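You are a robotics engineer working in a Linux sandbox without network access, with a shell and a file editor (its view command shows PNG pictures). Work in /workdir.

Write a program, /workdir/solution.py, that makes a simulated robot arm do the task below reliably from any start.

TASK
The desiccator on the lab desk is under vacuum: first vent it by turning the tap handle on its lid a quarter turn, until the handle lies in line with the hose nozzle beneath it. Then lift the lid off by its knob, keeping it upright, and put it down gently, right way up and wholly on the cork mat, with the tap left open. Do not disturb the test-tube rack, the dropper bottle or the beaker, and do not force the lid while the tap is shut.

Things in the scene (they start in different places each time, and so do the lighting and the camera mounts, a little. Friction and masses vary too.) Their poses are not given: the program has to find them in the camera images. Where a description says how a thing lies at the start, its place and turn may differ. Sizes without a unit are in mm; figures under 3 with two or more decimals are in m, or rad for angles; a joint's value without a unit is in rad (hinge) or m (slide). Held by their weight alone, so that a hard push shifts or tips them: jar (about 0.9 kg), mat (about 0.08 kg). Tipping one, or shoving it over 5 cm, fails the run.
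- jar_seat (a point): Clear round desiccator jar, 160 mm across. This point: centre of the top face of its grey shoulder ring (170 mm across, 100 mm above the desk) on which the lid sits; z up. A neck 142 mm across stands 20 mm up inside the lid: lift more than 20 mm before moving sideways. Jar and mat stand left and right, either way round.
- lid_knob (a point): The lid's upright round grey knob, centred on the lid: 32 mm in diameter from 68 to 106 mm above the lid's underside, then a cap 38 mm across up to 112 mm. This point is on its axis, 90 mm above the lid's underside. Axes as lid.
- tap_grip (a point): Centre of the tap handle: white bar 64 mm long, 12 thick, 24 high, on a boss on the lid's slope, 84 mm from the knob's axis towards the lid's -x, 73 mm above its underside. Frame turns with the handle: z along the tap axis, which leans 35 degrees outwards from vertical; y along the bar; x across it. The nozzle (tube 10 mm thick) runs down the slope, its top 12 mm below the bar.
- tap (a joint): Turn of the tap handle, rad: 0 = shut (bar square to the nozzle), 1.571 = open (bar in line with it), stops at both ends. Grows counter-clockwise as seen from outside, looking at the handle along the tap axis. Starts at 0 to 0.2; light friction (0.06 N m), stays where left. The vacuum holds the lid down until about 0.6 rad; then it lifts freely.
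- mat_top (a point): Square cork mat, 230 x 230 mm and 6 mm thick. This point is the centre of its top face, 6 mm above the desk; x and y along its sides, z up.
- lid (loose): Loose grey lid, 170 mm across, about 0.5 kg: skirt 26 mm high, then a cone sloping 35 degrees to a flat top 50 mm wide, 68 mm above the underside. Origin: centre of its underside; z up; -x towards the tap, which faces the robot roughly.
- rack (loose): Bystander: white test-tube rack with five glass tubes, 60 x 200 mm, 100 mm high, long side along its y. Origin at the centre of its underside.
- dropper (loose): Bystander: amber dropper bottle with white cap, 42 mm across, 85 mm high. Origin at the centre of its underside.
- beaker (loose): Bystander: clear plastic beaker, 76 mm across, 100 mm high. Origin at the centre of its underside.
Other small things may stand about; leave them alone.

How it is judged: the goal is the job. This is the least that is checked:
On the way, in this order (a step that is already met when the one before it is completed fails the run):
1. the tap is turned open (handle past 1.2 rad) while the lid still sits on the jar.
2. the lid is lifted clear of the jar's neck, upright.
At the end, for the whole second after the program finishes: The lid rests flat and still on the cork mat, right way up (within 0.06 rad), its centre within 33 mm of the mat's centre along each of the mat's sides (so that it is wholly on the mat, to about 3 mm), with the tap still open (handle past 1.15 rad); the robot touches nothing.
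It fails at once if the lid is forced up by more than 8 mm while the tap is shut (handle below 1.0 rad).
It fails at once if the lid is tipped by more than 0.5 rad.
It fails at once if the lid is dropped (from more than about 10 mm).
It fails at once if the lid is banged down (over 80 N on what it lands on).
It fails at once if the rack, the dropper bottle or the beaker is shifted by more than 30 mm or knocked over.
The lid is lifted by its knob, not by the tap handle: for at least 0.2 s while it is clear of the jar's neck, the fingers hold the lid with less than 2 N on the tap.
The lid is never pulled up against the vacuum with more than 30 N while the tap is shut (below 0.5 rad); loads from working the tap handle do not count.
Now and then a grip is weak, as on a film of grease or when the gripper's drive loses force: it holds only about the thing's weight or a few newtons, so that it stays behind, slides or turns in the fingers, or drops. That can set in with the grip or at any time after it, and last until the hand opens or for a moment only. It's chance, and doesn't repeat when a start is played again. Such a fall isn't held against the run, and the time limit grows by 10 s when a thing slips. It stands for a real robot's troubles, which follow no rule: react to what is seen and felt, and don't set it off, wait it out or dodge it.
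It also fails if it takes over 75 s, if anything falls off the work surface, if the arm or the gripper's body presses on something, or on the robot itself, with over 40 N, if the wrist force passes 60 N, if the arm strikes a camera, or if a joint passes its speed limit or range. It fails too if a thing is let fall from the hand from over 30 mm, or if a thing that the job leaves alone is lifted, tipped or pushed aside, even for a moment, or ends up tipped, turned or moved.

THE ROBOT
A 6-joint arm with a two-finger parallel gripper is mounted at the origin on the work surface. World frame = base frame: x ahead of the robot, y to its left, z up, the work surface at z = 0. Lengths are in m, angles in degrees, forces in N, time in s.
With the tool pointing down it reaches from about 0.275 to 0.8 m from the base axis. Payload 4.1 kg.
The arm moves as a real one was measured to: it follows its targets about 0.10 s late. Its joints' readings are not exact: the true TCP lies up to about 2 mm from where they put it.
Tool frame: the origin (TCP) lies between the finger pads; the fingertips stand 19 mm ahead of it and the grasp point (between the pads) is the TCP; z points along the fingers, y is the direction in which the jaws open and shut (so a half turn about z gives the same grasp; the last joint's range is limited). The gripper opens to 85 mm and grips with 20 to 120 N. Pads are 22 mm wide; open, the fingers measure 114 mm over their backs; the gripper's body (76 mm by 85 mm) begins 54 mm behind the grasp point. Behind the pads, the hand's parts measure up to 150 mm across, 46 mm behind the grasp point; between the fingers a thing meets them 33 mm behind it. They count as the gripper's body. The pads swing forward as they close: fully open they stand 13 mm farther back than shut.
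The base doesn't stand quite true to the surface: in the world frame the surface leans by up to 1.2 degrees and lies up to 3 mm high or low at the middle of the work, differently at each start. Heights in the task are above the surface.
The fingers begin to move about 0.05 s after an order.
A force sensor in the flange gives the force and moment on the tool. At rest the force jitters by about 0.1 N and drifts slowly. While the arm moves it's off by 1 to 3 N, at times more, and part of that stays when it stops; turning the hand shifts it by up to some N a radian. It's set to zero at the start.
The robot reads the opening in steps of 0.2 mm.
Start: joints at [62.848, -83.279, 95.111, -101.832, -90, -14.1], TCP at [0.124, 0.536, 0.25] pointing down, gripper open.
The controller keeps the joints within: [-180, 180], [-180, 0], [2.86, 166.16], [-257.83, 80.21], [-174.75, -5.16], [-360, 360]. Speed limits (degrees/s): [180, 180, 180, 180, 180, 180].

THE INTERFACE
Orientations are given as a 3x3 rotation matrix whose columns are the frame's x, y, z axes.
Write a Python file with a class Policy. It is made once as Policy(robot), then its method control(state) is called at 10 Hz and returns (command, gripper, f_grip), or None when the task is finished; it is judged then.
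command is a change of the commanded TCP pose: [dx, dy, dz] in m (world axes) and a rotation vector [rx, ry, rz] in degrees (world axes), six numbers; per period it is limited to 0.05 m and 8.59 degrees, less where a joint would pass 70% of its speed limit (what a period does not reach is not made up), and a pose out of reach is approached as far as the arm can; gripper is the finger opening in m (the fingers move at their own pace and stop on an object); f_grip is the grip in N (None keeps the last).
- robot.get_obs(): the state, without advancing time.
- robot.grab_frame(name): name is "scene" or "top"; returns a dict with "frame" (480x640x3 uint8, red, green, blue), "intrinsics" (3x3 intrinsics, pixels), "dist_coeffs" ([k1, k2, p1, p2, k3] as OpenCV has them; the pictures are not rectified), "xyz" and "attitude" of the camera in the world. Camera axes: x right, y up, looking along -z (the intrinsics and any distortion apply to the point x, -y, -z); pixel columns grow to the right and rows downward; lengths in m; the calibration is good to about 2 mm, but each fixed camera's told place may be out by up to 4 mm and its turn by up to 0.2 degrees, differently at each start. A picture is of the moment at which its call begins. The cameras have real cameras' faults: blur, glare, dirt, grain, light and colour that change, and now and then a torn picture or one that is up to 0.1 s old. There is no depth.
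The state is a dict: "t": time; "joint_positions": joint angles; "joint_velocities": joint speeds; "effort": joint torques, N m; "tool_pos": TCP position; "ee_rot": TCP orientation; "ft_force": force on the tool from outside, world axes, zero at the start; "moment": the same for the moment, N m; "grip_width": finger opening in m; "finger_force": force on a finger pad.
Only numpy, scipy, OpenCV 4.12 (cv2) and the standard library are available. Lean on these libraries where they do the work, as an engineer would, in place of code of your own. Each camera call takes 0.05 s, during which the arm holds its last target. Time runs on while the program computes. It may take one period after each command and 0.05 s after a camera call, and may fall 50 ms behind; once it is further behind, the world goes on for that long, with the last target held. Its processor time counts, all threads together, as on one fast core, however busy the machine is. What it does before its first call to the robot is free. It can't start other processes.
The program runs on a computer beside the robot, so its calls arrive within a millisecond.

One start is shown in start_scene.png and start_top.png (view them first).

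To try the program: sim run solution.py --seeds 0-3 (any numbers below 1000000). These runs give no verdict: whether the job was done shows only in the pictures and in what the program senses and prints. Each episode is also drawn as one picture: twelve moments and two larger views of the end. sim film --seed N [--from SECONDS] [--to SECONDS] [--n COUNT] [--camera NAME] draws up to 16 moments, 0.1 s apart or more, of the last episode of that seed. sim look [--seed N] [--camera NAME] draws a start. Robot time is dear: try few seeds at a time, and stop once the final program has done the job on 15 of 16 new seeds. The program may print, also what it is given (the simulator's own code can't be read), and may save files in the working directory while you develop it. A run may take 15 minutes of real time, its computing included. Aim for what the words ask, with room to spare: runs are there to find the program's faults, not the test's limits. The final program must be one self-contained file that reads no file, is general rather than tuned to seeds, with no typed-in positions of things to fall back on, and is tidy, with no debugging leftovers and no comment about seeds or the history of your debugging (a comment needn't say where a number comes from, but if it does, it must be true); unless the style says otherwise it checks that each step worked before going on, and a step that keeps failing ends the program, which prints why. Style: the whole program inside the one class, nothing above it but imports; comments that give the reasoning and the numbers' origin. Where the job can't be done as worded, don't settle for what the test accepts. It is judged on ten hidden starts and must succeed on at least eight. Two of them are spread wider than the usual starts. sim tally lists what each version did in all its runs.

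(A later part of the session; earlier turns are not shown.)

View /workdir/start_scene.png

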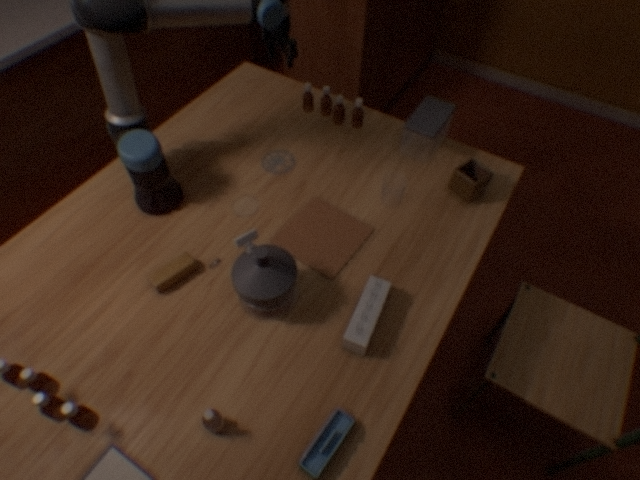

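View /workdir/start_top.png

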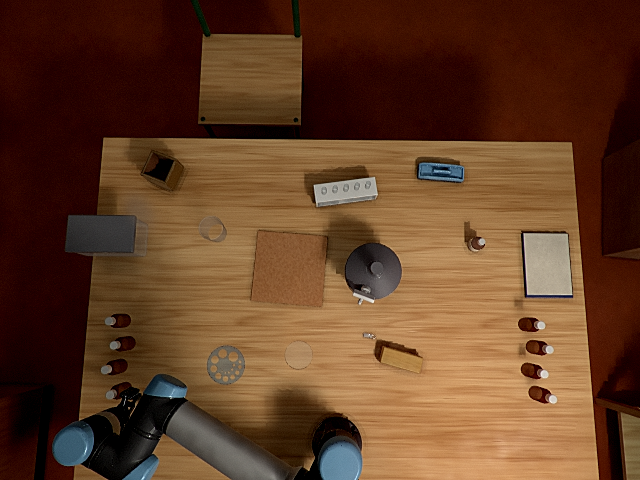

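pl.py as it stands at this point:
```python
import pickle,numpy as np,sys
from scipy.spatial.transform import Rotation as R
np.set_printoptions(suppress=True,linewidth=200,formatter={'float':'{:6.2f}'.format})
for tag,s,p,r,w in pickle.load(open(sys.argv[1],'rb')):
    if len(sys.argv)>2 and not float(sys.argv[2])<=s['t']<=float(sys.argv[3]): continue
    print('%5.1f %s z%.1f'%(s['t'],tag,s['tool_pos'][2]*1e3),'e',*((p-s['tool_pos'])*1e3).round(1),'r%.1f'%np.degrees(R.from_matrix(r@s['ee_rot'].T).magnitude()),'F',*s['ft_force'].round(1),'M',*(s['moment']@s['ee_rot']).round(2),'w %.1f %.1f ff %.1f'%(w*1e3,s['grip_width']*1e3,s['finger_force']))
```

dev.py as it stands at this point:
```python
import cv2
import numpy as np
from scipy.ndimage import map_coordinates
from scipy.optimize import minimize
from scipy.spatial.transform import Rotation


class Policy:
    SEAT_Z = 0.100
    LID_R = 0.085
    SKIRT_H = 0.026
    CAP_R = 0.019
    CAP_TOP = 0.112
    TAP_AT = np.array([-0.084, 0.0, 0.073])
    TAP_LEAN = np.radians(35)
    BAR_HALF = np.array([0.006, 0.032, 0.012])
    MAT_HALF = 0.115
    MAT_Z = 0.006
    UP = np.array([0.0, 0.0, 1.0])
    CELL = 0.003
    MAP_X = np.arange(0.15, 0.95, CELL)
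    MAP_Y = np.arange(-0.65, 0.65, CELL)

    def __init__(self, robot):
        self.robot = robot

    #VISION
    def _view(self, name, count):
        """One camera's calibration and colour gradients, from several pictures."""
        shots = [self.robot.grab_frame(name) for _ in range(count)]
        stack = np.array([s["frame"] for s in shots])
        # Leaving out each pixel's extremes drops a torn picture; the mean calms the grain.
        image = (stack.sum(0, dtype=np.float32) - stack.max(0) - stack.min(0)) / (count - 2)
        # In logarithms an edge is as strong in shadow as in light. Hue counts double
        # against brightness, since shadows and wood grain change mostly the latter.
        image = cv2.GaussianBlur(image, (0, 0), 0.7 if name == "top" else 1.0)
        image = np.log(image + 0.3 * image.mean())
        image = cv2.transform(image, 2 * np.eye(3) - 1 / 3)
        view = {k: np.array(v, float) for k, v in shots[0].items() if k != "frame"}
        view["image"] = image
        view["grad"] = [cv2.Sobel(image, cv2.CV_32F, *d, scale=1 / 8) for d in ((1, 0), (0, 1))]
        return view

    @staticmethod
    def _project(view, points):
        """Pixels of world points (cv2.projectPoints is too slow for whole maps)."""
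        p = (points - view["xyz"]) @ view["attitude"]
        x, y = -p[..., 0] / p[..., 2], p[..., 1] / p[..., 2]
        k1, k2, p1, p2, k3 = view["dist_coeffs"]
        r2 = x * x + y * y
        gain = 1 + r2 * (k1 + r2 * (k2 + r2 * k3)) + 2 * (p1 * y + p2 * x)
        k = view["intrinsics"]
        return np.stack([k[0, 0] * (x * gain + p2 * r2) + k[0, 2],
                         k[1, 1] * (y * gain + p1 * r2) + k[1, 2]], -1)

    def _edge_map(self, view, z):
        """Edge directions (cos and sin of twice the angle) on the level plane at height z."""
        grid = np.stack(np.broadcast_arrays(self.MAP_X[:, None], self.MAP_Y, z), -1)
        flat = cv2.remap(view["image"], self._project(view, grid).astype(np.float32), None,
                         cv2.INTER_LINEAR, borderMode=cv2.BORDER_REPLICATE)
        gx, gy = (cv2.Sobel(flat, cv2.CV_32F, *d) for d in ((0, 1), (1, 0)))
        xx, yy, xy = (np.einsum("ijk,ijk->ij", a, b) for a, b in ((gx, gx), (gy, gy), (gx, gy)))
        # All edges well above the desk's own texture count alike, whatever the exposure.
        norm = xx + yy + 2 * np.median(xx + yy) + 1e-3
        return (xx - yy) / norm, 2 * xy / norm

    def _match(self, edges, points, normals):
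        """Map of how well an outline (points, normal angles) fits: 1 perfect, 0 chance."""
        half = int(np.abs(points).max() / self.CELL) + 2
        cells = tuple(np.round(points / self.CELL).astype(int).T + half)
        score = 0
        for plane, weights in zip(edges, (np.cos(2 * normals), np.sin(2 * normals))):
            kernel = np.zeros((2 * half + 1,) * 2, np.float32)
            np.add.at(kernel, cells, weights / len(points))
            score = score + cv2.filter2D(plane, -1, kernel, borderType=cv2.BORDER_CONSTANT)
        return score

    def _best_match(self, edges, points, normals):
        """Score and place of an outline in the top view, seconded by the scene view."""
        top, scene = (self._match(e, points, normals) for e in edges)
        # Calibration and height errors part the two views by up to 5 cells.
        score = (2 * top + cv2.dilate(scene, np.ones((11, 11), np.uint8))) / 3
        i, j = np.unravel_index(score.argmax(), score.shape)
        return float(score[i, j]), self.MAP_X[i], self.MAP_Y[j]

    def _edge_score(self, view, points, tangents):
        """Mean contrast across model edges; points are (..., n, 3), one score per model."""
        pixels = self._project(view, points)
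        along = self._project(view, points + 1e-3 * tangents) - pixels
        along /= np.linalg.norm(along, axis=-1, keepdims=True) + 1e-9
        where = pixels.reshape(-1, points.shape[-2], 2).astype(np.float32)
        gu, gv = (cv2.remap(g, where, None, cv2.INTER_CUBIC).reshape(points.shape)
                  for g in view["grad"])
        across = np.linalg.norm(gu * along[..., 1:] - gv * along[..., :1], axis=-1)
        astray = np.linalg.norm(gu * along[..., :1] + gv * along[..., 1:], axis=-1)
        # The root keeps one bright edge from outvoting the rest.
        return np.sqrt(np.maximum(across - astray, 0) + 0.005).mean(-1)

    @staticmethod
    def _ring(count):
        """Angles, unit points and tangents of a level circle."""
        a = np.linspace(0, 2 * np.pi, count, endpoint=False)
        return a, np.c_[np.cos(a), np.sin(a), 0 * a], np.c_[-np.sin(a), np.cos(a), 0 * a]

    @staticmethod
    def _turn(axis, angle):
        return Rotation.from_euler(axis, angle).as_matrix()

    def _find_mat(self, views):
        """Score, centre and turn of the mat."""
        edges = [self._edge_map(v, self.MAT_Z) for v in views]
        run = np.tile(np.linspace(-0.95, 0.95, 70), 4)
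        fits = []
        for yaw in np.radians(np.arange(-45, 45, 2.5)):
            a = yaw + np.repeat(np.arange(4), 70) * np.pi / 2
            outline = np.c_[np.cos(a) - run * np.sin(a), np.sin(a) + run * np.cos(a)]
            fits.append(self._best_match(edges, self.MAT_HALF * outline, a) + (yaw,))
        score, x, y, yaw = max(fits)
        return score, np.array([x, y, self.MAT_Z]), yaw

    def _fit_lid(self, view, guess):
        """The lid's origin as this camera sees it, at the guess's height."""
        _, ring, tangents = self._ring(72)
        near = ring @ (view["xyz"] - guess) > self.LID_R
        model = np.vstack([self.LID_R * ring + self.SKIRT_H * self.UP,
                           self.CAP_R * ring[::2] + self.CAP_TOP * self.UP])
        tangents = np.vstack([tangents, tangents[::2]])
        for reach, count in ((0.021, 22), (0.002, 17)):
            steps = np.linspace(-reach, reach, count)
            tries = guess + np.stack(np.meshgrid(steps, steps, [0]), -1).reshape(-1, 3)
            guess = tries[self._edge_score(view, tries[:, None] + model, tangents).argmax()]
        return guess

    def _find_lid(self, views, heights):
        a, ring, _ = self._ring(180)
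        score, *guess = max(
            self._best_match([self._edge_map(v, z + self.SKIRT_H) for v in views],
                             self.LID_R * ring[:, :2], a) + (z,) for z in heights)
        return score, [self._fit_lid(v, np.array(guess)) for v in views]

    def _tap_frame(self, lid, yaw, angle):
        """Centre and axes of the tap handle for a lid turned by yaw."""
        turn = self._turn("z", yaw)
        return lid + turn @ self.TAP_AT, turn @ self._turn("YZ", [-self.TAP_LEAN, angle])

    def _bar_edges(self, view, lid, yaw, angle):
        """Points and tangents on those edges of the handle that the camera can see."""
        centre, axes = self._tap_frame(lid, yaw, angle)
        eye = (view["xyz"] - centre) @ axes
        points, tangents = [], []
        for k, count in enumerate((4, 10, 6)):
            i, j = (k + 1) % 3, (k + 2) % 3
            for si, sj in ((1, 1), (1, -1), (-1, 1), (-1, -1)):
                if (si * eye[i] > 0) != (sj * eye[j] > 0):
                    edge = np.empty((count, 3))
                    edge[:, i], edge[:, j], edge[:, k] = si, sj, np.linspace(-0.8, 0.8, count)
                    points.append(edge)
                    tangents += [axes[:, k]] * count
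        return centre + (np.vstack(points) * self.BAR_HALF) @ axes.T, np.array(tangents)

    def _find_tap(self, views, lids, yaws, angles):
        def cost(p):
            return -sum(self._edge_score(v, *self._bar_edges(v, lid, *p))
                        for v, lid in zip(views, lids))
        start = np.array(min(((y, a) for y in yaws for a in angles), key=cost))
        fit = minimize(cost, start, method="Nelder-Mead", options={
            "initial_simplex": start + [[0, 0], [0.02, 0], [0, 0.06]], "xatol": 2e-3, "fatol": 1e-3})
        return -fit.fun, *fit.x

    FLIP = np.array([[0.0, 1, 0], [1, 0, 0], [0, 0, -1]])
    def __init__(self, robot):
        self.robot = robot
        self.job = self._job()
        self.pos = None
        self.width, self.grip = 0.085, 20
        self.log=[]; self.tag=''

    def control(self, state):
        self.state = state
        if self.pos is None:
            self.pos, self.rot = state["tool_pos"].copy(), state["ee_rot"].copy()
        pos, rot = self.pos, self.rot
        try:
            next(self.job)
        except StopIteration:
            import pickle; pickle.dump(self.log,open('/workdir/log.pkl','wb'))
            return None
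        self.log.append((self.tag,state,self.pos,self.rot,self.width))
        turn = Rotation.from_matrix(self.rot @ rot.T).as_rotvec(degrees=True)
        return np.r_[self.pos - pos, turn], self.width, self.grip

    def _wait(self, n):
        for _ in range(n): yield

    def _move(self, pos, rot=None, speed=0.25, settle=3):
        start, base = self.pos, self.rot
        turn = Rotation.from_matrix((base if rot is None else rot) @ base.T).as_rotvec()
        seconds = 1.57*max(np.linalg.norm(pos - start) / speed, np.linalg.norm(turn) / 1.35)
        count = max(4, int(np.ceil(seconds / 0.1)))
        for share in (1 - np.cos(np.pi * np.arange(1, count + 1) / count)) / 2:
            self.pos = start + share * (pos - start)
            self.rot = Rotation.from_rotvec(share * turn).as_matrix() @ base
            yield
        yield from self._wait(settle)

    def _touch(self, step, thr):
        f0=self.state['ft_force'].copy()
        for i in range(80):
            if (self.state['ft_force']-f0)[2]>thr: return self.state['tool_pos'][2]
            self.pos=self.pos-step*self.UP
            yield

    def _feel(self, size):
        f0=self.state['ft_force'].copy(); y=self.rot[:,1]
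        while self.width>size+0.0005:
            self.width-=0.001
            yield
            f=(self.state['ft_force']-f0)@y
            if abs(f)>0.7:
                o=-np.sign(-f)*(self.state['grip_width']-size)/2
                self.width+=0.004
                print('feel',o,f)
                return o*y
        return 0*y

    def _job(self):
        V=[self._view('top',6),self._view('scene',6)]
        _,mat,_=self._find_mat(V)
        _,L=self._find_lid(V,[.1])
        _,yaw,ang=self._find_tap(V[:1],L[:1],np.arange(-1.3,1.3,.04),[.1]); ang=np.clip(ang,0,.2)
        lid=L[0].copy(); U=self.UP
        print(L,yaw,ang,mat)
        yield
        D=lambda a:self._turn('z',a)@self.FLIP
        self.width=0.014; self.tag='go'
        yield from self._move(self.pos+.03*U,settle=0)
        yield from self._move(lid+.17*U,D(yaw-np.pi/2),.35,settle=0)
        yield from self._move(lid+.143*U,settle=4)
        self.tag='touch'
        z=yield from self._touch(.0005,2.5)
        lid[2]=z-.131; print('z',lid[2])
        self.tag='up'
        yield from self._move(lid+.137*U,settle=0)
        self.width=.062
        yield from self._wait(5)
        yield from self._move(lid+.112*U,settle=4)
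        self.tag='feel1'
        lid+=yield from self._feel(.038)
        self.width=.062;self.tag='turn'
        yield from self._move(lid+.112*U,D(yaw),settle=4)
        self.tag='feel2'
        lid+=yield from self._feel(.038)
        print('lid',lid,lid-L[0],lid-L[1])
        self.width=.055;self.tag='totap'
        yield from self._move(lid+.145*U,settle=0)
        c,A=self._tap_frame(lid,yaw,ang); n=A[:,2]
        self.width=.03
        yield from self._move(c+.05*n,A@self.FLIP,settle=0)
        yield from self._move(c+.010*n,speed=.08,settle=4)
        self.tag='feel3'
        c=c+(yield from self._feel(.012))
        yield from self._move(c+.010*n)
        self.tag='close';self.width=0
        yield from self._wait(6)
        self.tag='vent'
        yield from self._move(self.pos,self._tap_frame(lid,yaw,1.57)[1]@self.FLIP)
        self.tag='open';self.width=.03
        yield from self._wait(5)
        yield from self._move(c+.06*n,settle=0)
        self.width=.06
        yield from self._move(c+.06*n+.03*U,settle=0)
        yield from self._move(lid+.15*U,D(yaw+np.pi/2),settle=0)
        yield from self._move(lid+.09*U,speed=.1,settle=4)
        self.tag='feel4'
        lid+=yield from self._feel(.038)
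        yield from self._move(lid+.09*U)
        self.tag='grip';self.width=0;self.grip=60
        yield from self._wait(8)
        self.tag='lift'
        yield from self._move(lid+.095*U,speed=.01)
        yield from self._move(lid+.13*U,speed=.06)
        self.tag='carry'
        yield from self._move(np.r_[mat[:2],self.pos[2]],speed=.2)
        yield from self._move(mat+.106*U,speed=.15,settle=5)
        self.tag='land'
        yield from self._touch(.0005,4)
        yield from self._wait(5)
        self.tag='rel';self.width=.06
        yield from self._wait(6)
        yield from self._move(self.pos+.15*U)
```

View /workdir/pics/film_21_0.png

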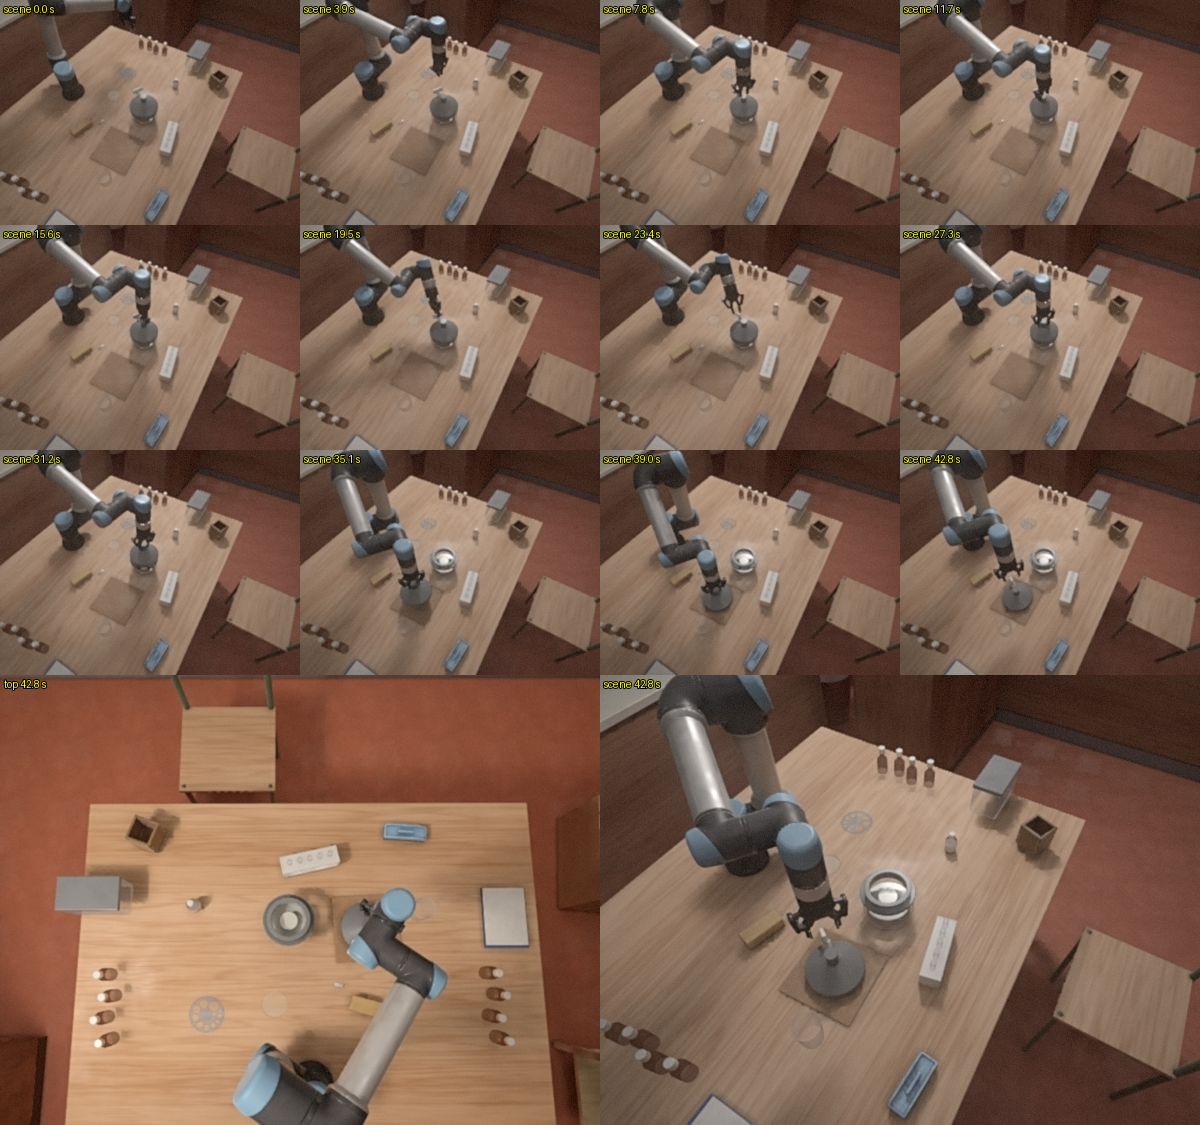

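```bash
cd /workdir; cat > solution.py <<'E'
import cv2
import numpy as np
from scipy.optimize import differential_evolution, minimize
from scipy.spatial.transform import Rotation


class Policy:
    """Vent the desiccator, then move its lid onto the cork mat.

    Outlines of known size are fitted to the edges in both cameras. Their calibration
    leaves several mm of error, enough for a stiff grip to rock the jar, so knob and tap
    are located by light touch before they are gripped. The job is a generator that
    yields once per control period; a step that fails for good raises Failure.
    Units are m, rad, N and s. A lid pose is its origin and its axes.
    """

    class Failure(Exception):
        """The job cannot go on."""

    # Sizes from the task description.
    SEAT_Z = 0.100
    LID_R = 0.085
    SKIRT_H = 0.026
    KNOB_Z = 0.090
    CAP_R = 0.019
    CAP_TOP = 0.112
    TAP_AT = np.array([-0.084, 0.0, 0.073])
    TAP_LEAN = np.radians(35)
    BAR_HALF = np.array([0.006, 0.032, 0.012])
    MAT_HALF = 0.115
    MAT_Z = 0.006
    TIP = 0.019
    PAD_WIDTH = 0.022
    PERIOD = 0.1

    TAP_OPEN = 1.56     # in line with the nozzle, without pressing on the stop at 1.571
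    TAP_GRIP = 30       # across a 22 mm pad, ten times the tap's 0.06 N m of friction
    KNOB_GRIP = 80      # ample for the 5 N lid
    LIFT = 0.055        # the 20 mm neck, plus 35 mm that the cap could slide down the pads
    TRAVEL_Z = 0.28     # fingertips 50 mm above the seated lid's knob
    TRIES = 4

    UP = np.array([0.0, 0.0, 1.0])
    # Tool axes in a thing's frame: fingers along its -z, jaws along its x.
    GRASP = np.array([[0.0, 1, 0], [1, 0, 0], [0, 0, -1]])

    # Search map: the desk ahead of the robot, in cells of about one top-camera pixel.
    CELL = 0.003
    MAP_X = np.arange(0.15, 0.95, CELL)
    MAP_Y = np.arange(-0.65, 0.65, CELL)

    def __init__(self, robot):
        self.robot = robot
        self.state = robot.get_obs()
        self.pos = np.array(self.state["tool_pos"])     # commanded pose
        self.rot = np.array(self.state["ee_rot"])
        self.width, self.grip = 0.085, self.TAP_GRIP
        self.park = np.r_[self.pos[:2], self.TRAVEL_Z]  # at its start the arm hides nothing
        self.shift = {"top": 0.0, "scene": 0.0}         # camera corrections, learnt by touch
        self.seat = self.mat = self.mat_yaw = None
        self.job = self._job()

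    def control(self, state):
        self.state = state
        pos, rot = self.pos, self.rot
        try:
            next(self.job)
        except StopIteration:
            return None
        except self.Failure as why:
            print(f"Giving up at {state['t']:.1f} s: {why}.")
            return None
        turn = Rotation.from_matrix(self.rot @ rot.T).as_rotvec(degrees=True)
        return np.r_[self.pos - pos, turn], self.width, self.grip

    # ------------------------------------------------------------------ the job

    def _job(self):
        seen, axes, angle = yield from self._survey()
        lid = yield from self._feel_knob((2 * seen["top"] + seen["scene"]) / 3, axes)
        self.seat = lid
        self.shift = {name: lid - place for name, place in seen.items()}
        # The desk leans, so the jar's height error tells only part of the mat's.
        self.mat = self.mat + self.shift["top"] * [1, 1, 0.3]

        yield from self._vent(lid, axes, angle)

        for _ in range(self.TRIES):
            yield from self._transfer(lid, axes)
            lid, axes, angle = yield from self._inspect()
            off = np.abs((lid - self.mat) @ self._turn("z", self.mat_yaw))[:2].max()
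            # Wholly on the mat, with 5 mm left for the measurement's error.
            if off < self.MAT_HALF - self.LID_R - 0.005 and axes[2, 2] > np.cos(0.06):
                if angle < 1.2:
                    raise self.Failure("the lid is on the mat, but its tap does not look open")
                print(f"Done: lid {off * 1e3:.0f} mm off the mat's centre, tap at {angle:.2f} rad.")
                return
            print("The lid is not on the mat; fetching it again.")
            lid = yield from self._feel_knob(lid, axes)
        raise self.Failure("the lid keeps missing the mat")

    def _survey(self):
        """Find the mat; return each camera's lid origin, the lid's axes and the tap's turn."""
        for _ in range(self.TRIES):
            views = self._views()
            mat_score, self.mat, self.mat_yaw = self._find_mat(views)
            lid_score, guess = self._find_rim(views, self.SEAT_Z)
            seen = {v["name"]: self._fit_seated_lid(v, guess) for v in views}
            # The tap faces the robot roughly and starts between 0 and 0.2 rad.
            tap_score, axes, angle = self._find_tap(
                views[0], seen["top"], np.eye(3), np.arange(-1.6, 1.6, 0.04), [0.1])
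            yield
            # Each bound lies between what bare desk and what the thing itself scores.
            if mat_score > 0.35 and lid_score > 0.45 and tap_score > 0.15:
                return seen, axes, np.clip(angle, 0, 0.2)
        raise self.Failure(f"cannot make out the things (scores: mat {mat_score:.2f}, "
                           f"lid {lid_score:.2f}, tap {tap_score:.2f})")

    def _feel_knob(self, lid, axes):
        """Touch the knob's cap on top and from two sides; return the corrected lid origin."""
        axis = axes[:, 2]
        self.width = 0.014      # both fingertips land on the cap
        yield from self._move(np.r_[self.pos[:2], self.TRAVEL_Z], settle=0)
        above = lid + 0.17 * axis
        across = self._nearest(axes @ self._turn("z", np.pi / 2) @ self.GRASP)
        yield from self._move(np.r_[above[:2], max(above[2], self.TRAVEL_Z)], across,
                              speed=0.42, settle=0)
        # The desk's lean and offset leave the height unsure by about 10 mm.
        contact = lid + (self.CAP_TOP + self.TIP) * axis
        yield from self._approach(contact + 0.013 * axis, "the knob", speed=0.15)
        if not (yield from self._touch(-axis, 0.030, self._touching)):
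            raise self.Failure("the knob is not where the cameras saw it")
        lid = lid + axis * (axis @ (self.state["tool_pos"] - contact))

        yield from self._move(self.pos + 0.005 * axis, settle=0)
        self.width = 0.066      # 14 mm of room on each side of the cap
        yield from self._wait(3)
        yield from self._approach(lid + self.CAP_TOP * axis, "the knob")
        lid = lid + (yield from self._feel_between(2 * self.CAP_R))
        self.width = 0.066
        along = self._nearest(axes @ self.GRASP, self.GRASP)
        yield from self._move(lid + self.CAP_TOP * axis, along)
        lid = lid + (yield from self._feel_between(2 * self.CAP_R))
        yield from self._move(lid + 0.145 * axis, settle=0)
        return lid

    def _vent(self, lid, axes, angle):
        """Grip the handle along the tap's axis and turn it in line with the nozzle."""
        def hand(turn):
            return self._tap_frame(lid, axes, turn)[1] @ self.GRASP

        def lag():
            # A bar that trails the hand wedges the jaws apart by the pads' edges.
            return np.arctan((self.state["grip_width"] - thickness) / self.PAD_WIDTH)

        thickness = 2 * self.BAR_HALF[0]
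        centre, frame = self._tap_frame(lid, axes, angle)
        axis = frame[:, 2]
        hold = centre + 0.010 * axis    # fingertips 3 mm short of the bar's lower edge
        self.width = 0.032
        yield from self._move(hold + 0.04 * axis, hand(angle), settle=0)
        yield from self._approach(hold, "the tap handle")
        hold = hold + (yield from self._feel_between(thickness))
        for _ in range(self.TRIES):
            yield from self._move(hold, hand(angle), settle=1)
            yield from self._close(self.TAP_GRIP)
            if self.state["grip_width"] < thickness - 0.004:
                raise self.Failure("the fingers missed the tap handle")
            start = angle
            for share in self._ramp(abs(self.TAP_OPEN - start) / 1.0):   # at up to 1 rad/s
                angle = start + share * (self.TAP_OPEN - start)
                self.rot = hand(angle)
                self._comply(hold)
                yield
                if lag() > 0.15:
                    break
            for _ in range(3):
                self._comply(hold)
                yield
            behind = lag()
            angle -= max(behind, 0)
            self.width = max(0.032, self.state["grip_width"] + 0.01)
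            yield from self._wait(3)
            if behind < -0.15:
                raise self.Failure("the tap handle left the fingers")
            if angle > self.TAP_OPEN - 0.05:
                yield from self._move(hold + 0.04 * axis, settle=0)
                yield from self._move(self.pos + 0.03 * self.UP, settle=0)
                return
            print("The tap handle slipped; gripping it again.")
        raise self.Failure("the tap does not turn")

    def _transfer(self, lid, axes):
        """Carry the lid to the mat. Ends with the hand open, also if the lid was lost."""
        def lost():
            return self.state["grip_width"] < 0.028    # narrower than any part of the knob

        def slipping():
            # The pads lie slanted over cap and stem, so any sliding changes the opening.
            return (abs(self.state["grip_width"] - held) > 0.0008
                    or self.state["finger_force"] < 0.4 * self.KNOB_GRIP)

        axis = axes[:, 2]
        knob = lid + self.KNOB_Z * axis
        # Jaws square to the tap's direction keep the fingers well away from the handle.
        across = axes @ self._turn("z", np.pi / 2) @ self.GRASP
        across = self._nearest(across, self._turn("z", np.pi / 2) @ self.GRASP)
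        # From the jar, or over bare desk, the lid travels above the 100 mm high bystanders.
        low = lid[2] < 0.02 and np.linalg.norm((lid - self.mat)[:2]) < 0.17
        height = self.KNOB_Z + (lid[2] + 0.03 if low else max(lid[2], self.seat[2]) + self.LIFT)
        self.width = 0.056
        yield from self._move(lid + 0.145 * axis, across, settle=0)
        for _ in range(self.TRIES):
            yield from self._approach(knob, "the knob")
            knob = knob + (yield from self._feel_between(2 * self.CAP_R))
            yield from self._move(knob, settle=1)
            empty = yield from self._weigh()
            yield from self._close(self.KNOB_GRIP)
            held = self.state["grip_width"]
            if (yield from self._lift_off(empty)) and not slipping():
                # A lid that lies beside the jar must come out from under the shoulder ring.
                away = (lid - self.seat) * [1, 1, 0]
                if lid[2] < self.seat[2] - 0.02 and np.linalg.norm(away) < 2 * self.LID_R + 0.01:
                    yield from self._move(self.pos + 0.08 * away + 0.01 * self.UP, settle=0)
                yield from self._move(np.r_[self.pos[:2], height], speed=0.08, settle=1,
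                                      stop=slipping)
                if not slipping():
                    break
            print("The knob slipped; setting the lid back to grip it again.")
            if not lost():
                yield from self._set_down(knob[2] - 0.003, empty, lost, step=0.0012)
            gone = lost()
            yield from self._release()
            if gone:
                return
        else:
            raise self.Failure("the knob keeps slipping")

        upright = Rotation.align_vectors(self.UP, axis)[0].as_matrix() @ self.rot
        yield from self._move(np.r_[self.mat[:2], height], upright, speed=0.3, settle=0, stop=lost)
        rest = self.mat[2] + self.KNOB_Z
        # Go down fast only as far as is surely free: the mat's height is unsure by about
        # 10 mm, and a lid that has slid may hang up to 35 mm lower.
        if not lost() and height > rest + 0.048:
            yield from self._move(np.r_[self.mat[:2], rest + 0.048], speed=0.2, settle=0, stop=lost)
        if not slipping():
            yield from self._move(np.r_[self.mat[:2], rest + 0.014], speed=0.08, settle=1,
                                  stop=slipping)
        if slipping():
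            print("The lid slipped on its way.")
        yield from self._set_down(rest - 0.02, empty, lost, step=0.0012 if slipping() else 0.0006)
        yield from self._release()

    def _lift_off(self, empty):
        """Ease the lid up 4 mm without ever forcing it; tell whether its weight is carried."""
        def stuck():
            return empty - self.state["ft_force"][2] > 13   # the lid weighs about 5 N

        start = self.pos
        if (yield from self._touch(self.UP, 0.004, stuck)):
            self.pos = start
            yield from self._release()
            raise self.Failure("the lid is still held down")
        return empty - (yield from self._weigh()) > 2

    def _set_down(self, lowest, empty, lost, step):
        """Lower the hand until the lid's weight is off it and it presses a little."""
        def landed():
            return lost() or self.state["ft_force"][2] > empty + 3

        if not (yield from self._touch(-self.UP, self.pos[2] - lowest, landed, step)):
            if self.state["finger_force"] > 0.4 * self.KNOB_GRIP and step < 0.001:
                raise self.Failure("nothing is felt under the lid")
        yield from self._relax()

    def _inspect(self):
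        """Clear the view; return the lid's origin and axes and the tap's turn."""
        yield from self._move(self.pos - 0.06 * self.rot[:, 2], settle=0)
        yield from self._move(np.r_[self.pos[:2], max(self.pos[2], self.TRAVEL_Z)],
                              speed=0.35, settle=0)
        down = Rotation.align_vectors(-self.UP, self.rot[:, 2])[0].as_matrix() @ self.rot
        yield from self._move(self.park, down, speed=0.42)
        for _ in range(self.TRIES):
            views = self._views()
            score, lid, tilt = self._find_loose_lid(views)
            yield
            if score > 0.16:
                break
        else:
            raise self.Failure("the lid is not to be seen the right way up")
        # A falling lid may have nudged the mat.
        score, mat, yaw = self._find_mat(views)
        if score > 0.35 and np.linalg.norm(mat - self.mat) < 0.06:
            self.mat, self.mat_yaw = np.r_[mat[:2], self.mat[2]], yaw
        _, axes, angle = self._find_tap(views[0], lid, tilt, np.arange(-np.pi, np.pi, 0.04),
                                        np.linspace(0.1, self.TAP_OPEN, 5))
        yield
        return lid, axes, angle

    # ------------------------------------------------------------------ moving and feeling

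    @staticmethod
    def _turn(axes, angles):
        return Rotation.from_euler(axes, angles).as_matrix()

    def _nearest(self, rot, to=None):
        """Of a grasp and its half turn, the one nearer to `to` (by default the hand now)."""
        to = self.rot if to is None else to
        return rot if rot[:, 1] @ to[:, 1] >= 0 else rot * [-1, -1, 1]

    @staticmethod
    def _wait(periods):
        for _ in range(periods):
            yield

    def _ramp(self, seconds):
        """Shares of a smooth move, one per period; `seconds` is its time at top speed."""
        count = max(3, int(np.ceil(np.pi / 2 * seconds / self.PERIOD)))
        return (1 - np.cos(np.pi * np.arange(1, count + 1) / count)) / 2

    def _move(self, pos, rot=None, speed=0.25, settle=3, stop=lambda: False):
        """Move in a straight line; tell whether it got there before `stop` held."""
        start, base = self.pos, self.rot
        turn = Rotation.from_matrix((base if rot is None else rot) @ base.T).as_rotvec()
        # 1.3 rad/s stays under the limit of 8.59 degrees a period.
        seconds = max(np.linalg.norm(pos - start) / speed, np.linalg.norm(turn) / 1.3)
        for share in np.r_[self._ramp(seconds), np.ones(settle)]:
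            self.pos = start + share * (pos - start)
            self.rot = Rotation.from_rotvec(share * turn).as_matrix() @ base
            yield
            if stop():
                return False
        return True

    def _approach(self, pos, what, speed=0.1):
        """Bring the empty hand to rest at pos, touching nothing on the way."""
        rot = self.rot
        for _ in range(self.TRIES):
            if not (yield from self._move(pos, rot, speed, stop=self._touching)):
                yield from self._move(self.state["tool_pos"] - 0.02 * rot[:, 2])
                raise self.Failure(f"the fingers met something on the way to {what}")
            twist = Rotation.from_matrix(self.state["ee_rot"] @ rot.T).magnitude()
            if np.linalg.norm(self.state["tool_pos"] - pos) < 0.0004 and twist < 0.005:
                return
            # The controller drops what a period cannot reach: start anew from the true pose.
            yield from self._wait(2)
            self.pos, self.rot = np.array(self.state["tool_pos"]), np.array(self.state["ee_rot"])
        raise self.Failure(f"the arm cannot reach {what}")

    def _touching(self):
        """Unlike the wrist sensor, the pads read zero until they meet something."""
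        return self.state["finger_force"] > 0.2

    def _touch(self, direction, distance, felt, step=0.0006):
        """Creep along direction until `felt` holds; tell whether it did within distance."""
        for _ in range(int(np.ceil(distance / step))):
            if felt():
                return True
            self.pos = self.pos + step * direction
            yield
        return felt()

    def _feel_between(self, size):
        """Close the jaws slowly until one meets the thing; return its offset from the TCP."""
        free = np.array(self.state["moment"])
        offset = 0.0
        while self.width > size + 0.001:
            self.width = max(self.width - 0.0013, size + 0.001)
            yield
            if self._touching():
                # A push along tool y bends the wrist about -x; the long lever makes this
                # far clearer than the force itself.
                side = -np.sign((self.state["moment"] - free) @ self.rot[:, 0])
                offset = side * (self.state["grip_width"] - size) / 2
                break
        self.width += 0.006
        yield
        return offset * self.rot[:, 1]

    def _comply(self, about):
        """Give way to the load on the hand, by at most 4 mm from `about`.

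        The arm's own deflection shows the load, without the wrist sensor's error of
        some N for each radian that the hand turns.
        """
        pos = self.pos + 0.6 * (self.state["tool_pos"] - self.pos)
        self.pos = np.clip(pos, about - 0.004, about + 0.004)

    def _relax(self, periods=4):
        about = self.pos
        for _ in range(periods):
            self._comply(about)
            yield

    def _close(self, force):
        self.width, self.grip = 0.0, force
        yield
        yield from self._relax(6)

    def _release(self):
        """Let go of the knob gradually, so that the lid settles rather than drops."""
        self.grip = self.TAP_GRIP
        held = max(self.state["grip_width"], 0.032)
        for self.width in (held, held + 0.002, held + 0.005, 0.056, 0.056, 0.056):
            yield

    def _weigh(self):
        """Mean upward force on the hand over three periods."""
        total = 0.0
        for _ in range(3):
            yield
            total += self.state["ft_force"][2]
        return total / 3

    # ------------------------------------------------------------------ seeing

    def _views(self):
        """Calibration, image and gradients of the top and the scene camera."""
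        views = []
        for name, blur in (("top", 0.7), ("scene", 1.0)):   # the scene camera is grainier
            shots = [self.robot.grab_frame(name) for _ in range(6)]
            stack = np.array([shot["frame"] for shot in shots])
            # Leaving out each pixel's extremes drops a torn picture; the mean calms the grain.
            image = (stack.sum(0, dtype=np.float32) - stack.max(0) - stack.min(0)) / 4
            image = cv2.GaussianBlur(image, (0, 0), blur)
            # In logarithms an edge is as strong in shadow as in light. Hue counts double
            # against brightness, since shadows and wood grain change mostly the latter.
            image = cv2.transform(np.log(image + 0.3 * image.mean() + 1), 2 * np.eye(3) - 1 / 3)
            view = {key: np.array(shots[0][key], float)
                    for key in ("xyz", "attitude", "intrinsics", "dist_coeffs")}
            view["xyz"] += self.shift[name]
            grad = [cv2.Sobel(image, cv2.CV_32F, *d, scale=1 / 8) for d in ((1, 0), (0, 1))]
            views.append(dict(view, name=name, image=image, grad=grad))
        return views

    @staticmethod
    def _project(view, points):
        """Pixels of world points (cv2.projectPoints, with its Jacobian, is too slow for maps)."""
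        p = (points - view["xyz"]) @ view["attitude"]
        x, y = -p[..., 0] / p[..., 2], p[..., 1] / p[..., 2]
        k1, k2, p1, p2, k3 = view["dist_coeffs"]
        r2 = x * x + y * y
        gain = 1 + r2 * (k1 + r2 * (k2 + r2 * k3)) + 2 * (p1 * y + p2 * x)
        k = view["intrinsics"]
        return np.stack([k[0, 0] * (x * gain + p2 * r2) + k[0, 2],
                         k[1, 1] * (y * gain + p1 * r2) + k[1, 2]], -1)

    @staticmethod
    def _ring(count):
        """Angles, points and tangents of a level unit circle."""
        a = np.linspace(0, 2 * np.pi, count, endpoint=False)
        return a, np.c_[np.cos(a), np.sin(a), 0 * a], np.c_[-np.sin(a), np.cos(a), 0 * a]

    def _edge_map(self, view, z):
        """Edge directions (cos and sin of twice the angle) on the level plane at height z."""
        grid = np.stack(np.broadcast_arrays(self.MAP_X[:, None], self.MAP_Y, z), -1)
        flat = cv2.remap(view["image"], self._project(view, grid).astype(np.float32), None,
                         cv2.INTER_LINEAR, borderMode=cv2.BORDER_REPLICATE)
        gx, gy = (cv2.Sobel(flat, cv2.CV_32F, *d) for d in ((0, 1), (1, 0)))
        xx, yy, xy = (np.einsum("ijk,ijk->ij", a, b) for a, b in ((gx, gx), (gy, gy), (gx, gy)))
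        # All edges well above the desk's own texture count alike, whatever the exposure.
        norm = xx + yy + 2 * np.median(xx + yy) + 1e-3
        return (xx - yy) / norm, 2 * xy / norm

    def _match(self, maps, points, normals, allowed=1):
        """Score (1 perfect, 0 chance) and place of an outline of points and normal angles."""
        half = int(np.abs(points).max() / self.CELL) + 2
        cells = tuple(np.round(points / self.CELL).astype(int).T + half)
        kernels = np.zeros((2, 2 * half + 1, 2 * half + 1), np.float32)
        np.add.at(kernels[0], cells, np.cos(2 * normals) / len(points))
        np.add.at(kernels[1], cells, np.sin(2 * normals) / len(points))
        top, scene = (sum(cv2.filter2D(plane, -1, kernel, borderType=cv2.BORDER_CONSTANT)
                          for plane, kernel in zip(planes, kernels)) for planes in maps)
        # The top view gives the place. The scene view seconds it from up to 5 cells away,
        # which allows for the errors in calibration and height.
        score = allowed * (2 * top + cv2.dilate(scene, np.ones((11, 11), np.uint8))) / 3
        i, j = np.unravel_index(score.argmax(), score.shape)
        return float(score[i, j]), self.MAP_X[i], self.MAP_Y[j]

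    def _edge_score(self, view, points, tangents):
        """Mean contrast across model edges; points are (..., n, 3), one score per model."""
        pixels = self._project(view, points)
        along = self._project(view, points + 1e-3 * tangents) - pixels
        along /= np.linalg.norm(along, axis=-1, keepdims=True) + 1e-9
        where = pixels.reshape(-1, points.shape[-2], 2).astype(np.float32)
        gu, gv = (cv2.remap(g, where, None, cv2.INTER_CUBIC).reshape(points.shape)
                  for g in view["grad"])
        across = np.linalg.norm(gu * along[..., 1:] - gv * along[..., :1], axis=-1)
        astray = np.linalg.norm(gu * along[..., :1] + gv * along[..., 1:], axis=-1)
        # The root keeps one bright edge from outvoting the rest.
        return np.sqrt(np.maximum(across - astray, 0) + 0.005).mean(-1)

    def _find_mat(self, views):
        """Score, centre and turn of the mat."""
        maps = [self._edge_map(view, self.MAT_Z) for view in views]
        run = np.tile(np.linspace(-0.95, 0.95, 70), 4)
        fits = []
        for yaw in np.radians(np.arange(-45, 45, 2.5)):
            a = yaw + np.repeat(np.arange(4), 70) * np.pi / 2
            outline = np.c_[np.cos(a) - run * np.sin(a), np.sin(a) + run * np.cos(a)]
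            fits.append(self._match(maps, self.MAT_HALF * outline, a) + (yaw,))
        score, x, y, yaw = max(fits)
        return score, np.array([x, y, self.MAT_Z]), yaw

    def _find_rim(self, views, z, allowed=1):
        """Score and rough origin of a level lid whose underside is at height z."""
        a, ring, _ = self._ring(180)
        maps = [self._edge_map(view, z + self.SKIRT_H) for view in views]
        score, x, y = self._match(maps, self.LID_R * ring[:, :2], a, allowed)
        return score, np.array([x, y, z])

    def _lid_edges(self):
        """Points and tangents on the top of the skirt and of the cap, in the lid's frame."""
        _, ring, tangents = self._ring(72)
        return (np.vstack([self.LID_R * ring + self.SKIRT_H * self.UP,
                           self.CAP_R * ring[::2] + self.CAP_TOP * self.UP]),
                np.vstack([tangents, tangents[::2]]))

    def _fit_seated_lid(self, view, guess):
        """The level lid's origin as this camera sees it, at the guess's height."""
        points, tangents = self._lid_edges()
        for reach, count in ((0.021, 22), (0.002, 17)):     # steps of 2 mm, then 0.25 mm
            steps = np.linspace(-reach, reach, count)
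            tries = guess + np.stack(np.meshgrid(steps, steps, [0]), -1).reshape(-1, 3)
            guess = tries[self._edge_score(view, tries[:, None] + points, tangents).argmax()]
        return guess

    def _find_loose_lid(self, views):
        """Score, origin and tilt of a lid that may lie anywhere from the desk to the jar's top."""
        points, tangents = self._lid_edges()
        points = points - self.SKIRT_H * self.UP    # tilt about the rim's centre

        def tilts(p):
            return Rotation.from_rotvec(np.c_[p[3], p[4], 0 * p[4]]).as_matrix()

        def cost(p):
            turns = tilts(p).transpose(0, 2, 1)
            placed = p[:3].T[:, None] + points @ turns
            score = sum(self._edge_score(view, placed, tangents @ turns) for view in views) / 2
            # The open jar's shoulder ring looks like the rim of a lid sunk into the jar.
            sunk = ((np.linalg.norm(p[:2].T - self.seat[:2], axis=1) < 0.06)
                    & (p[2] < self.seat[2] + self.SKIRT_H - 0.004))
            return np.where(sunk, 0, -score)

        off_jar = np.hypot(self.MAP_X[:, None] - self.seat[0], self.MAP_Y - self.seat[1]) > 0.04
        _, elsewhere = max((self._find_rim(views, z, off_jar) for z in np.arange(0, 0.13, 0.025)),
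                           key=lambda found: found[0])
        fits = []
        for guess, reach in ((elsewhere, [0.008, 0.008, 0.02, 0.06, 0.06]),
                             (elsewhere, [0.025, 0.025, 0.04, 0.6, 0.6]),
                             (self.seat, [0.008, 0.008, 0.004, 0.03, 0.03]),
                             (self.seat + 0.012 * self.UP, [0.045, 0.045, 0.016, 0.3, 0.3])):
            middle = np.r_[guess + self.SKIRT_H * self.UP, 0, 0]
            fits.append(differential_evolution(
                cost, list(zip(middle - reach, middle + reach)), popsize=14, maxiter=50, tol=0.004,
                polish=False, vectorized=True, updating="deferred", seed=int(self.state["t"] * 10)))
        best = min(fits, key=lambda fit: fit.fun)
        # Less tilt than this is the fit's own noise, or the step at the mat's edge.
        tilt = tilts(best.x)[0] if np.hypot(*best.x[3:]) > 0.09 else np.eye(3)
        return -best.fun, best.x[:3] - self.SKIRT_H * tilt[:, 2], tilt

    def _tap_frame(self, lid, axes, angle):
        """Centre and axes of the tap handle."""
        return lid + axes @ self.TAP_AT, axes @ self._turn("YZ", [-self.TAP_LEAN, angle])

    def _bar_edges(self, view, centre, frame):
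        """Points and tangents on the handle's outline as the camera sees it."""
        eye = (view["xyz"] - centre) @ frame
        points, tangents = [], []
        for k, count in enumerate((4, 10, 6)):
            i, j = (k + 1) % 3, (k + 2) % 3
            for si, sj in ((1, 1), (1, -1), (-1, 1), (-1, -1)):
                if (si * eye[i] > 0) != (sj * eye[j] > 0):  # one face seen, the other hidden
                    edge = np.empty((count, 3))
                    edge[:, i], edge[:, j], edge[:, k] = si, sj, np.linspace(-0.8, 0.8, count)
                    points.append(edge)
                    tangents += [frame[:, k]] * count
        return centre + (np.vstack(points) * self.BAR_HALF) @ frame.T, np.array(tangents)

    def _find_tap(self, view, lid, tilt, yaws, angles):
        """Score, the lid's axes and the tap's turn, from the handle's outline."""
        def cost(p):
            handle = self._tap_frame(lid, tilt @ self._turn("z", p[0]), p[1])
            return -self._edge_score(view, *self._bar_edges(view, *handle))

        start = np.array(min(((yaw, angle) for yaw in yaws for angle in angles), key=cost))
        fit = minimize(cost, start, method="Nelder-Mead", options={
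            "initial_simplex": start + [[0, 0], [0.02, 0], [0, 0.06]], "xatol": 2e-3})
        return -fit.fun, tilt @ self._turn("z", fit.x[0]), fit.x[1]
E
cat > wrap.py <<'E'

import pickle
Base=Policy
class Rec:
    def __init__(s,r): s.r=r; s.shots=[]
    def get_obs(s): return s.r.get_obs()
    def grab_frame(s,n):
        f=s.r.grab_frame(n); s.shots.append((n,f)); return f
class Policy(Base):
    def __init__(s,r):
        s.log=[]; super().__init__(Rec(r))
    def tag(s):
        g=s.job;n=[]
        while g is not None and hasattr(g,'gi_code'): n.append(g.gi_code.co_name[1:]); g=g.gi_yieldfrom
        return '/'.join(n[1:])
    def hook(s,o): return o
    def control(s,st):
        o=super().control(st)
        s.log.append((s.tag(),st,s.pos,s.rot,s.width))
        if o is None:
            k=int(abs(s.robot.shots[0][1]['xyz'][0])*1e9)%1000000
            print('KEY',k,'seat',np.round(s.seat,3) if s.seat is not None else None,'mat',s.mat.round(3),{a:(np.array(b)*1e3).round(1).tolist() for a,b in s.shift.items()})
            pickle.dump(s.log,open(f'/workdir/data/l{k}.pkl','wb'))
            pickle.dump((s.robot.shots,s.seat,s.shift,s.mat),open(f'/workdir/data/f{k}.pkl','wb'))
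            return None
        return s.hook(o)
    def _find_loose_lid(s,v):
        r=super()._find_loose_lid(v); print('loose %.3f'%r[0],r[1].round(4),r[2][:,2].round(2)); return r
E
cat > go.sh <<'E'
#!/bin/bash
cd /workdir; cat solution.py wrap.py $2 > dev.py; sim run dev.py --seeds $1 | tee last.log | grep -v printed:
cat last.log >> all.log
awk '/^seed/{s=$2; sub(":","",s)} /KEY/{print "mv data/l"$2".pkl data/L"s".pkl; mv data/f"$2".pkl data/F"s".pkl"}' last.log | sh
E
chmod +x go.sh; ./go.sh 1-4; python3 pl.py data/L2.pkl | grep vent | tail -55
```

```text
seed 1: ran (71.74 s, 3.14 s of it while the program computed)
  peaks (forces smoothed over 0.04 s; joint_speed as a share of its limit): {'wrist_N': 11.1, 'joint_speed': 0.51}
    The knob slipped; setting the lid back to grip it again.
    loose 0.427 [ 0.6217 -0.1206  0.0999] [0. 0. 1.]
    The lid is not on the mat; fetching it again.
    loose 0.449 [0.546  0.1054 0.0041] [0. 0. 1.]
    Done: lid 5 mm off the mat's centre, tap at 1.57 rad.
    KEY 53628 seat [ 0.621 -0.121  0.101] mat [0.546 0.1   0.006] {'top': [6.6, -8.3, 0.6], 'scene': [2.6, -1.1, 0.6]}
seed 2: ran (44.15 s, 1.95 s of it while the program computed)
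  peaks (forces smoothed over 0.04 s; joint_speed as a share of its limit): {'wrist_N': 11.59, 'joint_speed': 0.66}
    loose 0.447 [ 0.6059 -0.1327  0.006 ] [0. 0. 1.]
    Done: lid 3 mm off the mat's centre, tap at 1.50 rad.
    KEY 94249 seat [0.461 0.251 0.103] mat [ 0.603 -0.134  0.007] {'top': [-3.6, -1.5, 2.8], 'scene': [2.9, -2.8, 2.8]}
seed 3: ran (44.33 s, 1.93 s of it while the program computed)
  peaks (forces smoothed over 0.04 s; joint_speed as a share of its limit): {'wrist_N': 11.11, 'joint_speed': 0.57}
    loose 0.463 [ 0.596  -0.097   0.0048] [0. 0. 1.]
    Done: lid 4 mm off the mat's centre, tap at 1.53 rad.
    KEY 462527 seat [0.564 0.125 0.099] mat [ 0.594 -0.101  0.006] {'top': [0.5, 2.4, -1.4], 'scene': [-1.0, 2.4, -1.4]}
seed 4: ran (42.19 s, 1.99 s of it while the program computed)
  peaks (forces smoothed over 0.04 s; joint_speed as a share of its limit): {'wrist_N': 10.9, 'joint_speed': 0.46}
    loose 0.503 [0.5914 0.2706 0.0107] [0. 0. 1.]
    Done: lid 4 mm off the mat's centre, tap at 1.57 rad.
    KEY 420384 seat [ 0.519 -0.051  0.105] mat [0.588 0.274 0.008] {'top': [5.2, 1.2, 5.2], 'scene': [8.2, -2.8, 5.2]}
seed 1 drawn, picture: /workdir/pics/film_25_1.png
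seed 2 drawn, picture: /workdir/pics/film_25_2.png
seed 3 drawn, picture: /workdir/pics/film_25_3.png
seed 4 drawn, picture: /workdir/pics/film_25_4.png
4 run
 16.1 vent/feel_between z184.0 e -0.0 -0.0 -0.0 r0.0 F -1.0 0.4 1.9 M 0.9 0.1 -0.01 w 24.2 25.5 ff 0.0
 16.2 vent/feel_between z184.0 e -0.0 -0.0 -0.0 r0.0 F -1.2 0.5 1.8 M 0.9 0.11 -0.02 w 22.9 24.2 ff 0.0
 16.4 vent/feel_between z184.0 e -0.0 -0.0 -0.0 r0.0 F -0.8 0.5 2.0 M 0.9 0.1 -0.01 w 21.6 22.9 ff 0.0
 16.4 vent/feel_between z184.0 e -0.0 -0.0 -0.0 r0.0 F -1.2 0.3 1.9 M 0.9 0.1 -0.01 w 20.3 21.6 ff 0.0
 16.6 vent/feel_between z184.0 e -0.0 0.0 -0.0 r0.0 F -0.8 0.4 1.9 M 0.9 0.1 -0.02 w 19.0 20.3 ff 0.0
 16.6 vent/feel_between z184.0 e -0.0 0.0 -0.0 r0.0 F -1.2 0.4 2.0 M 0.9 0.1 -0.02 w 17.7 19.0 ff 0.0
 16.8 vent/feel_between z184.0 e -0.0 0.0 -0.0 r0.0 F -1.0 0.5 1.9 M 0.9 0.1 -0.01 w 16.4 17.7 ff 0.0
 16.9 vent/feel_between z184.0 e -0.0 -0.0 -0.0 r0.0 F -1.2 0.3 2.0 M 0.93 0.1 -0.01 w 15.1 16.4 ff 0.0
 16.9 vent/feel_between z184.0 e 0.0 -0.0 0.0 r0.0 F -1.7 0.5 1.8 M 1.03 0.1 -0.01 w 21.1 15.0 ff 0.3
 17.1 vent/move z184.0 e -0.3 0.1 -0.2 r0.0 F -1.2 0.2 1.7 M 0.9 0.1 -0.02 w 21.1 20.3 ff 0.0
 17.1 vent/move z184.0 e -0.8 0.2 -0.6 r0.0 F -1.2 0.6 1.6 M 0.9 0.1 -0.01 w 21.1 21.1 ff 0.0
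 17.2 vent/move z183.7 e -0.8 0.2 -0.6 r0.0 F -0.8 0.2 1.3 M 0.9 0.1 -0.01 w 21.1 21.1 ff 0.0
 17.4 vent/move z183.4 e -0.3 0.1 -0.2 r0.0 F -0.8 0.6 1.5 M 0.91 0.11 -0.02 w 21.1 21.1 ff 0.0
 17.4 vent/close z183.2 e -0.1 0.0 -0.0 r0.0 F -0.8 0.2 1.1 M 0.91 0.1 -0.01 w 0.0 21.1 ff 0.0
 17.6 vent/close/relax z183.2 e -0.0 -0.0 -0.0 r0.0 F -0.7 0.2 2.2 M 0.61 0.1 -0.02 w 0.0 15.3 ff 0.6
 17.6 vent/close/relax z183.6 e -0.1 0.0 -0.2 r0.1 F 0.8 -1.3 4.7 M 0.04 -0.07 0.03 w 0.0 11.3 ff 35.9
 17.8 vent/close/relax z183.7 e -0.1 0.0 -0.1 r0.1 F 0.5 -0.8 3.4 M 0.15 -0.03 0.04 w 0.0 11.3 ff 35.8
 17.9 vent/close/relax z183.7 e -0.0 0.0 -0.1 r0.1 F 1.0 -1.2 2.1 M 0.35 0.04 0.05 w 0.0 11.3 ff 35.6
 17.9 vent/close/relax z183.7 e -0.0 0.0 -0.0 r0.0 F 0.1 -0.9 1.5 M 0.54 0.07 0.05 w 0.0 11.3 ff 35.5
 18.1 vent/close/relax z183.8 e -0.0 0.0 -0.0 r0.0 F 0.1 -0.5 1.3 M 0.67 0.09 0.05 w 0.0 11.3 ff 35.5
 18.1 vent z183.8 e -0.0 0.0 -0.0 r0.4 F -0.4 -0.4 0.8 M 0.76 0.09 0.05 w 0.0 11.3 ff 35.5
 18.2 vent z183.8 e -0.0 0.0 -0.0 r1.4 F -0.3 -0.1 1.6 M 0.82 0.09 0.05 w 0.0 11.3 ff 35.5
 18.4 vent z183.8 e -0.0 0.0 -0.0 r2.8 F -0.2 -0.3 1.1 M 0.85 0.1 0.05 w 0.0 11.3 ff 35.5
 18.4 vent z183.8 e -0.0 0.0 -0.0 r4.2 F -0.6 0.2 1.2 M 0.86 0.13 0.06 w 0.0 11.3 ff 35.6
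 18.6 vent z183.8 e -0.0 0.0 -0.0 r5.5 F -1.0 0.8 -0.1 M 0.86 0.15 0.05 w 0.0 11.3 ff 35.6
 18.6 vent z183.8 e -0.0 0.0 -0.0 r6.7 F -0.4 0.0 1.1 M 0.85 0.2 0.07 w 0.0 11.3 ff 35.6
 18.8 vent z183.8 e -0.0 0.0 -0.0 r7.8 F -0.5 0.6 0.6 M 0.81 0.26 0.05 w 0.0 11.3 ff 35.6
 18.9 vent z183.8 e -0.0 0.0 -0.0 r8.7 F 0.2 0.7 0.4 M 0.77 0.33 0.06 w 0.0 11.3 ff 35.6
 18.9 vent z183.8 e -0.0 -0.0 -0.0 r9.5 F -0.4 1.4 0.2 M 0.7 0.41 0.06 w 0.0 11.3 ff 35.6
 19.1 vent z183.8 e -0.0 0.0 -0.0 r10.1 F -1.2 0.7 -0.0 M 0.64 0.48 0.06 w 0.0 11.3 ff 35.7
 19.1 vent z183.8 e -0.0 -0.0 -0.0 r10.5 F -0.2 1.0 0.7 M 0.57 0.54 0.06 w 0.0 11.3 ff 35.7
 19.2 vent z183.8 e -0.0 -0.0 -0.0 r10.8 F -0.9 0.6 0.6 M 0.48 0.61 0.06 w 0.0 11.3 ff 35.7
 19.4 vent z183.9 e -0.0 -0.0 -0.0 r10.8 F -0.8 0.8 0.1 M 0.4 0.66 0.06 w 0.0 11.3 ff 35.8
 19.4 vent z183.9 e -0.0 -0.0 -0.0 r10.6 F -0.5 2.1 -0.2 M 0.27 0.71 0.05 w 0.0 11.3 ff 35.8
 19.6 vent z183.9 e -0.0 -0.0 -0.0 r10.2 F -0.6 1.9 -0.1 M 0.13 0.75 0.05 w 0.0 11.3 ff 35.8
 19.6 vent z183.9 e -0.0 -0.0 -0.0 r9.6 F 0.0 2.0 -0.1 M 0.0 0.77 0.05 w 0.0 11.3 ff 35.9
 19.8 vent z184.0 e -0.0 -0.0 -0.0 r8.9 F -0.9 2.5 0.4 M -0.11 0.77 0.05 w 0.0 11.3 ff 35.9
 19.9 vent z184.0 e -0.0 -0.0 -0.0 r8.0 F -1.5 1.9 -0.1 M -0.23 0.76 0.04 w 0.0 11.3 ff 35.9
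 19.9 vent z184.1 e -0.0 -0.0 -0.0 r6.9 F -0.2 3.0 -0.5 M -0.31 0.76 0.04 w 0.0 11.3 ff 35.9
 20.1 vent z184.1 e -0.0 -0.0 -0.0 r5.7 F -1.1 2.6 0.3 M -0.41 0.75 0.03 w 0.0 11.3 ff 35.8
 20.1 vent z184.2 e -0.0 -0.0 -0.0 r4.4 F -0.6 2.9 -0.5 M -0.48 0.74 0.04 w 0.0 11.3 ff 35.8
 20.2 vent z184.2 e -0.0 -0.0 -0.0 r3.1 F -0.5 3.3 -0.1 M -0.52 0.73 0.03 w 0.0 11.3 ff 35.7
 20.4 vent z184.3 e -0.0 -0.0 -0.0 r1.6 F -0.8 2.7 -0.3 M -0.57 0.7 0.04 w 0.0 11.3 ff 35.7
 20.4 vent z184.3 e -0.0 -0.0 -0.0 r0.5 F -0.8 3.2 -0.2 M -0.6 0.69 0.03 w 0.0 11.3 ff 35.7
 20.6 vent z184.4 e -0.0 -0.0 -0.0 r0.1 F -0.7 3.0 -0.6 M -0.6 0.69 0.02 w 0.0 11.3 ff 35.6
 20.6 vent z184.4 e -0.0 -0.0 -0.0 r0.0 F -0.8 3.1 -0.6 M -0.59 0.69 0.03 w 0.0 11.3 ff 35.6
 20.8 vent/wait z184.5 e -0.0 -0.1 -0.1 r0.0 F -0.8 3.3 -0.7 M -0.58 0.69 0.03 w 32.0 11.3 ff 35.6
 20.9 vent/wait z184.4 e -0.0 -0.0 -0.0 r0.0 F -1.1 2.2 -0.0 M 0.01 0.93 -0.04 w 32.0 17.2 ff 0.0
 20.9 vent/wait z184.4 e -0.0 -0.0 0.0 r0.0 F -0.9 2.2 0.0 M 0.0 0.92 -0.04 w 32.0 31.2 ff 0.0
 21.1 vent/move z184.4 e -5.4 2.3 7.9 r0.0 F -1.0 2.5 0.1 M 0.01 0.92 -0.04 w 32.0 32.0 ff 0.0
 21.1 vent/move z186.2 e -14.9 6.3 21.9 r0.1 F -1.0 1.4 -0.9 M 0.01 0.93 -0.03 w 32.0 32.0 ff 0.0
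 21.2 vent/move z194.7 e -14.3 6.1 21.2 r0.1 F -1.0 2.9 -1.5 M 0.0 0.92 -0.04 w 32.0 32.0 ff 0.0
 21.4 vent/move z207.6 e -5.9 2.3 15.8 r0.0 F -1.1 2.7 0.5 M 0.01 0.91 -0.04 w 32.0 32.0 ff 0.0
 21.4 vent/move z216.5 e -1.1 0.3 21.9 r0.0 F -2.0 2.2 -0.0 M 0.02 0.97 -0.04 w 32.0 32.0 ff 0.0
 21.6 vent/move z225.8 e -0.1 -0.0 20.1 r0.0 F -0.6 2.3 -1.7 M 0.01 0.99 -0.05 w 32.0 32.0 ff 0.0
```

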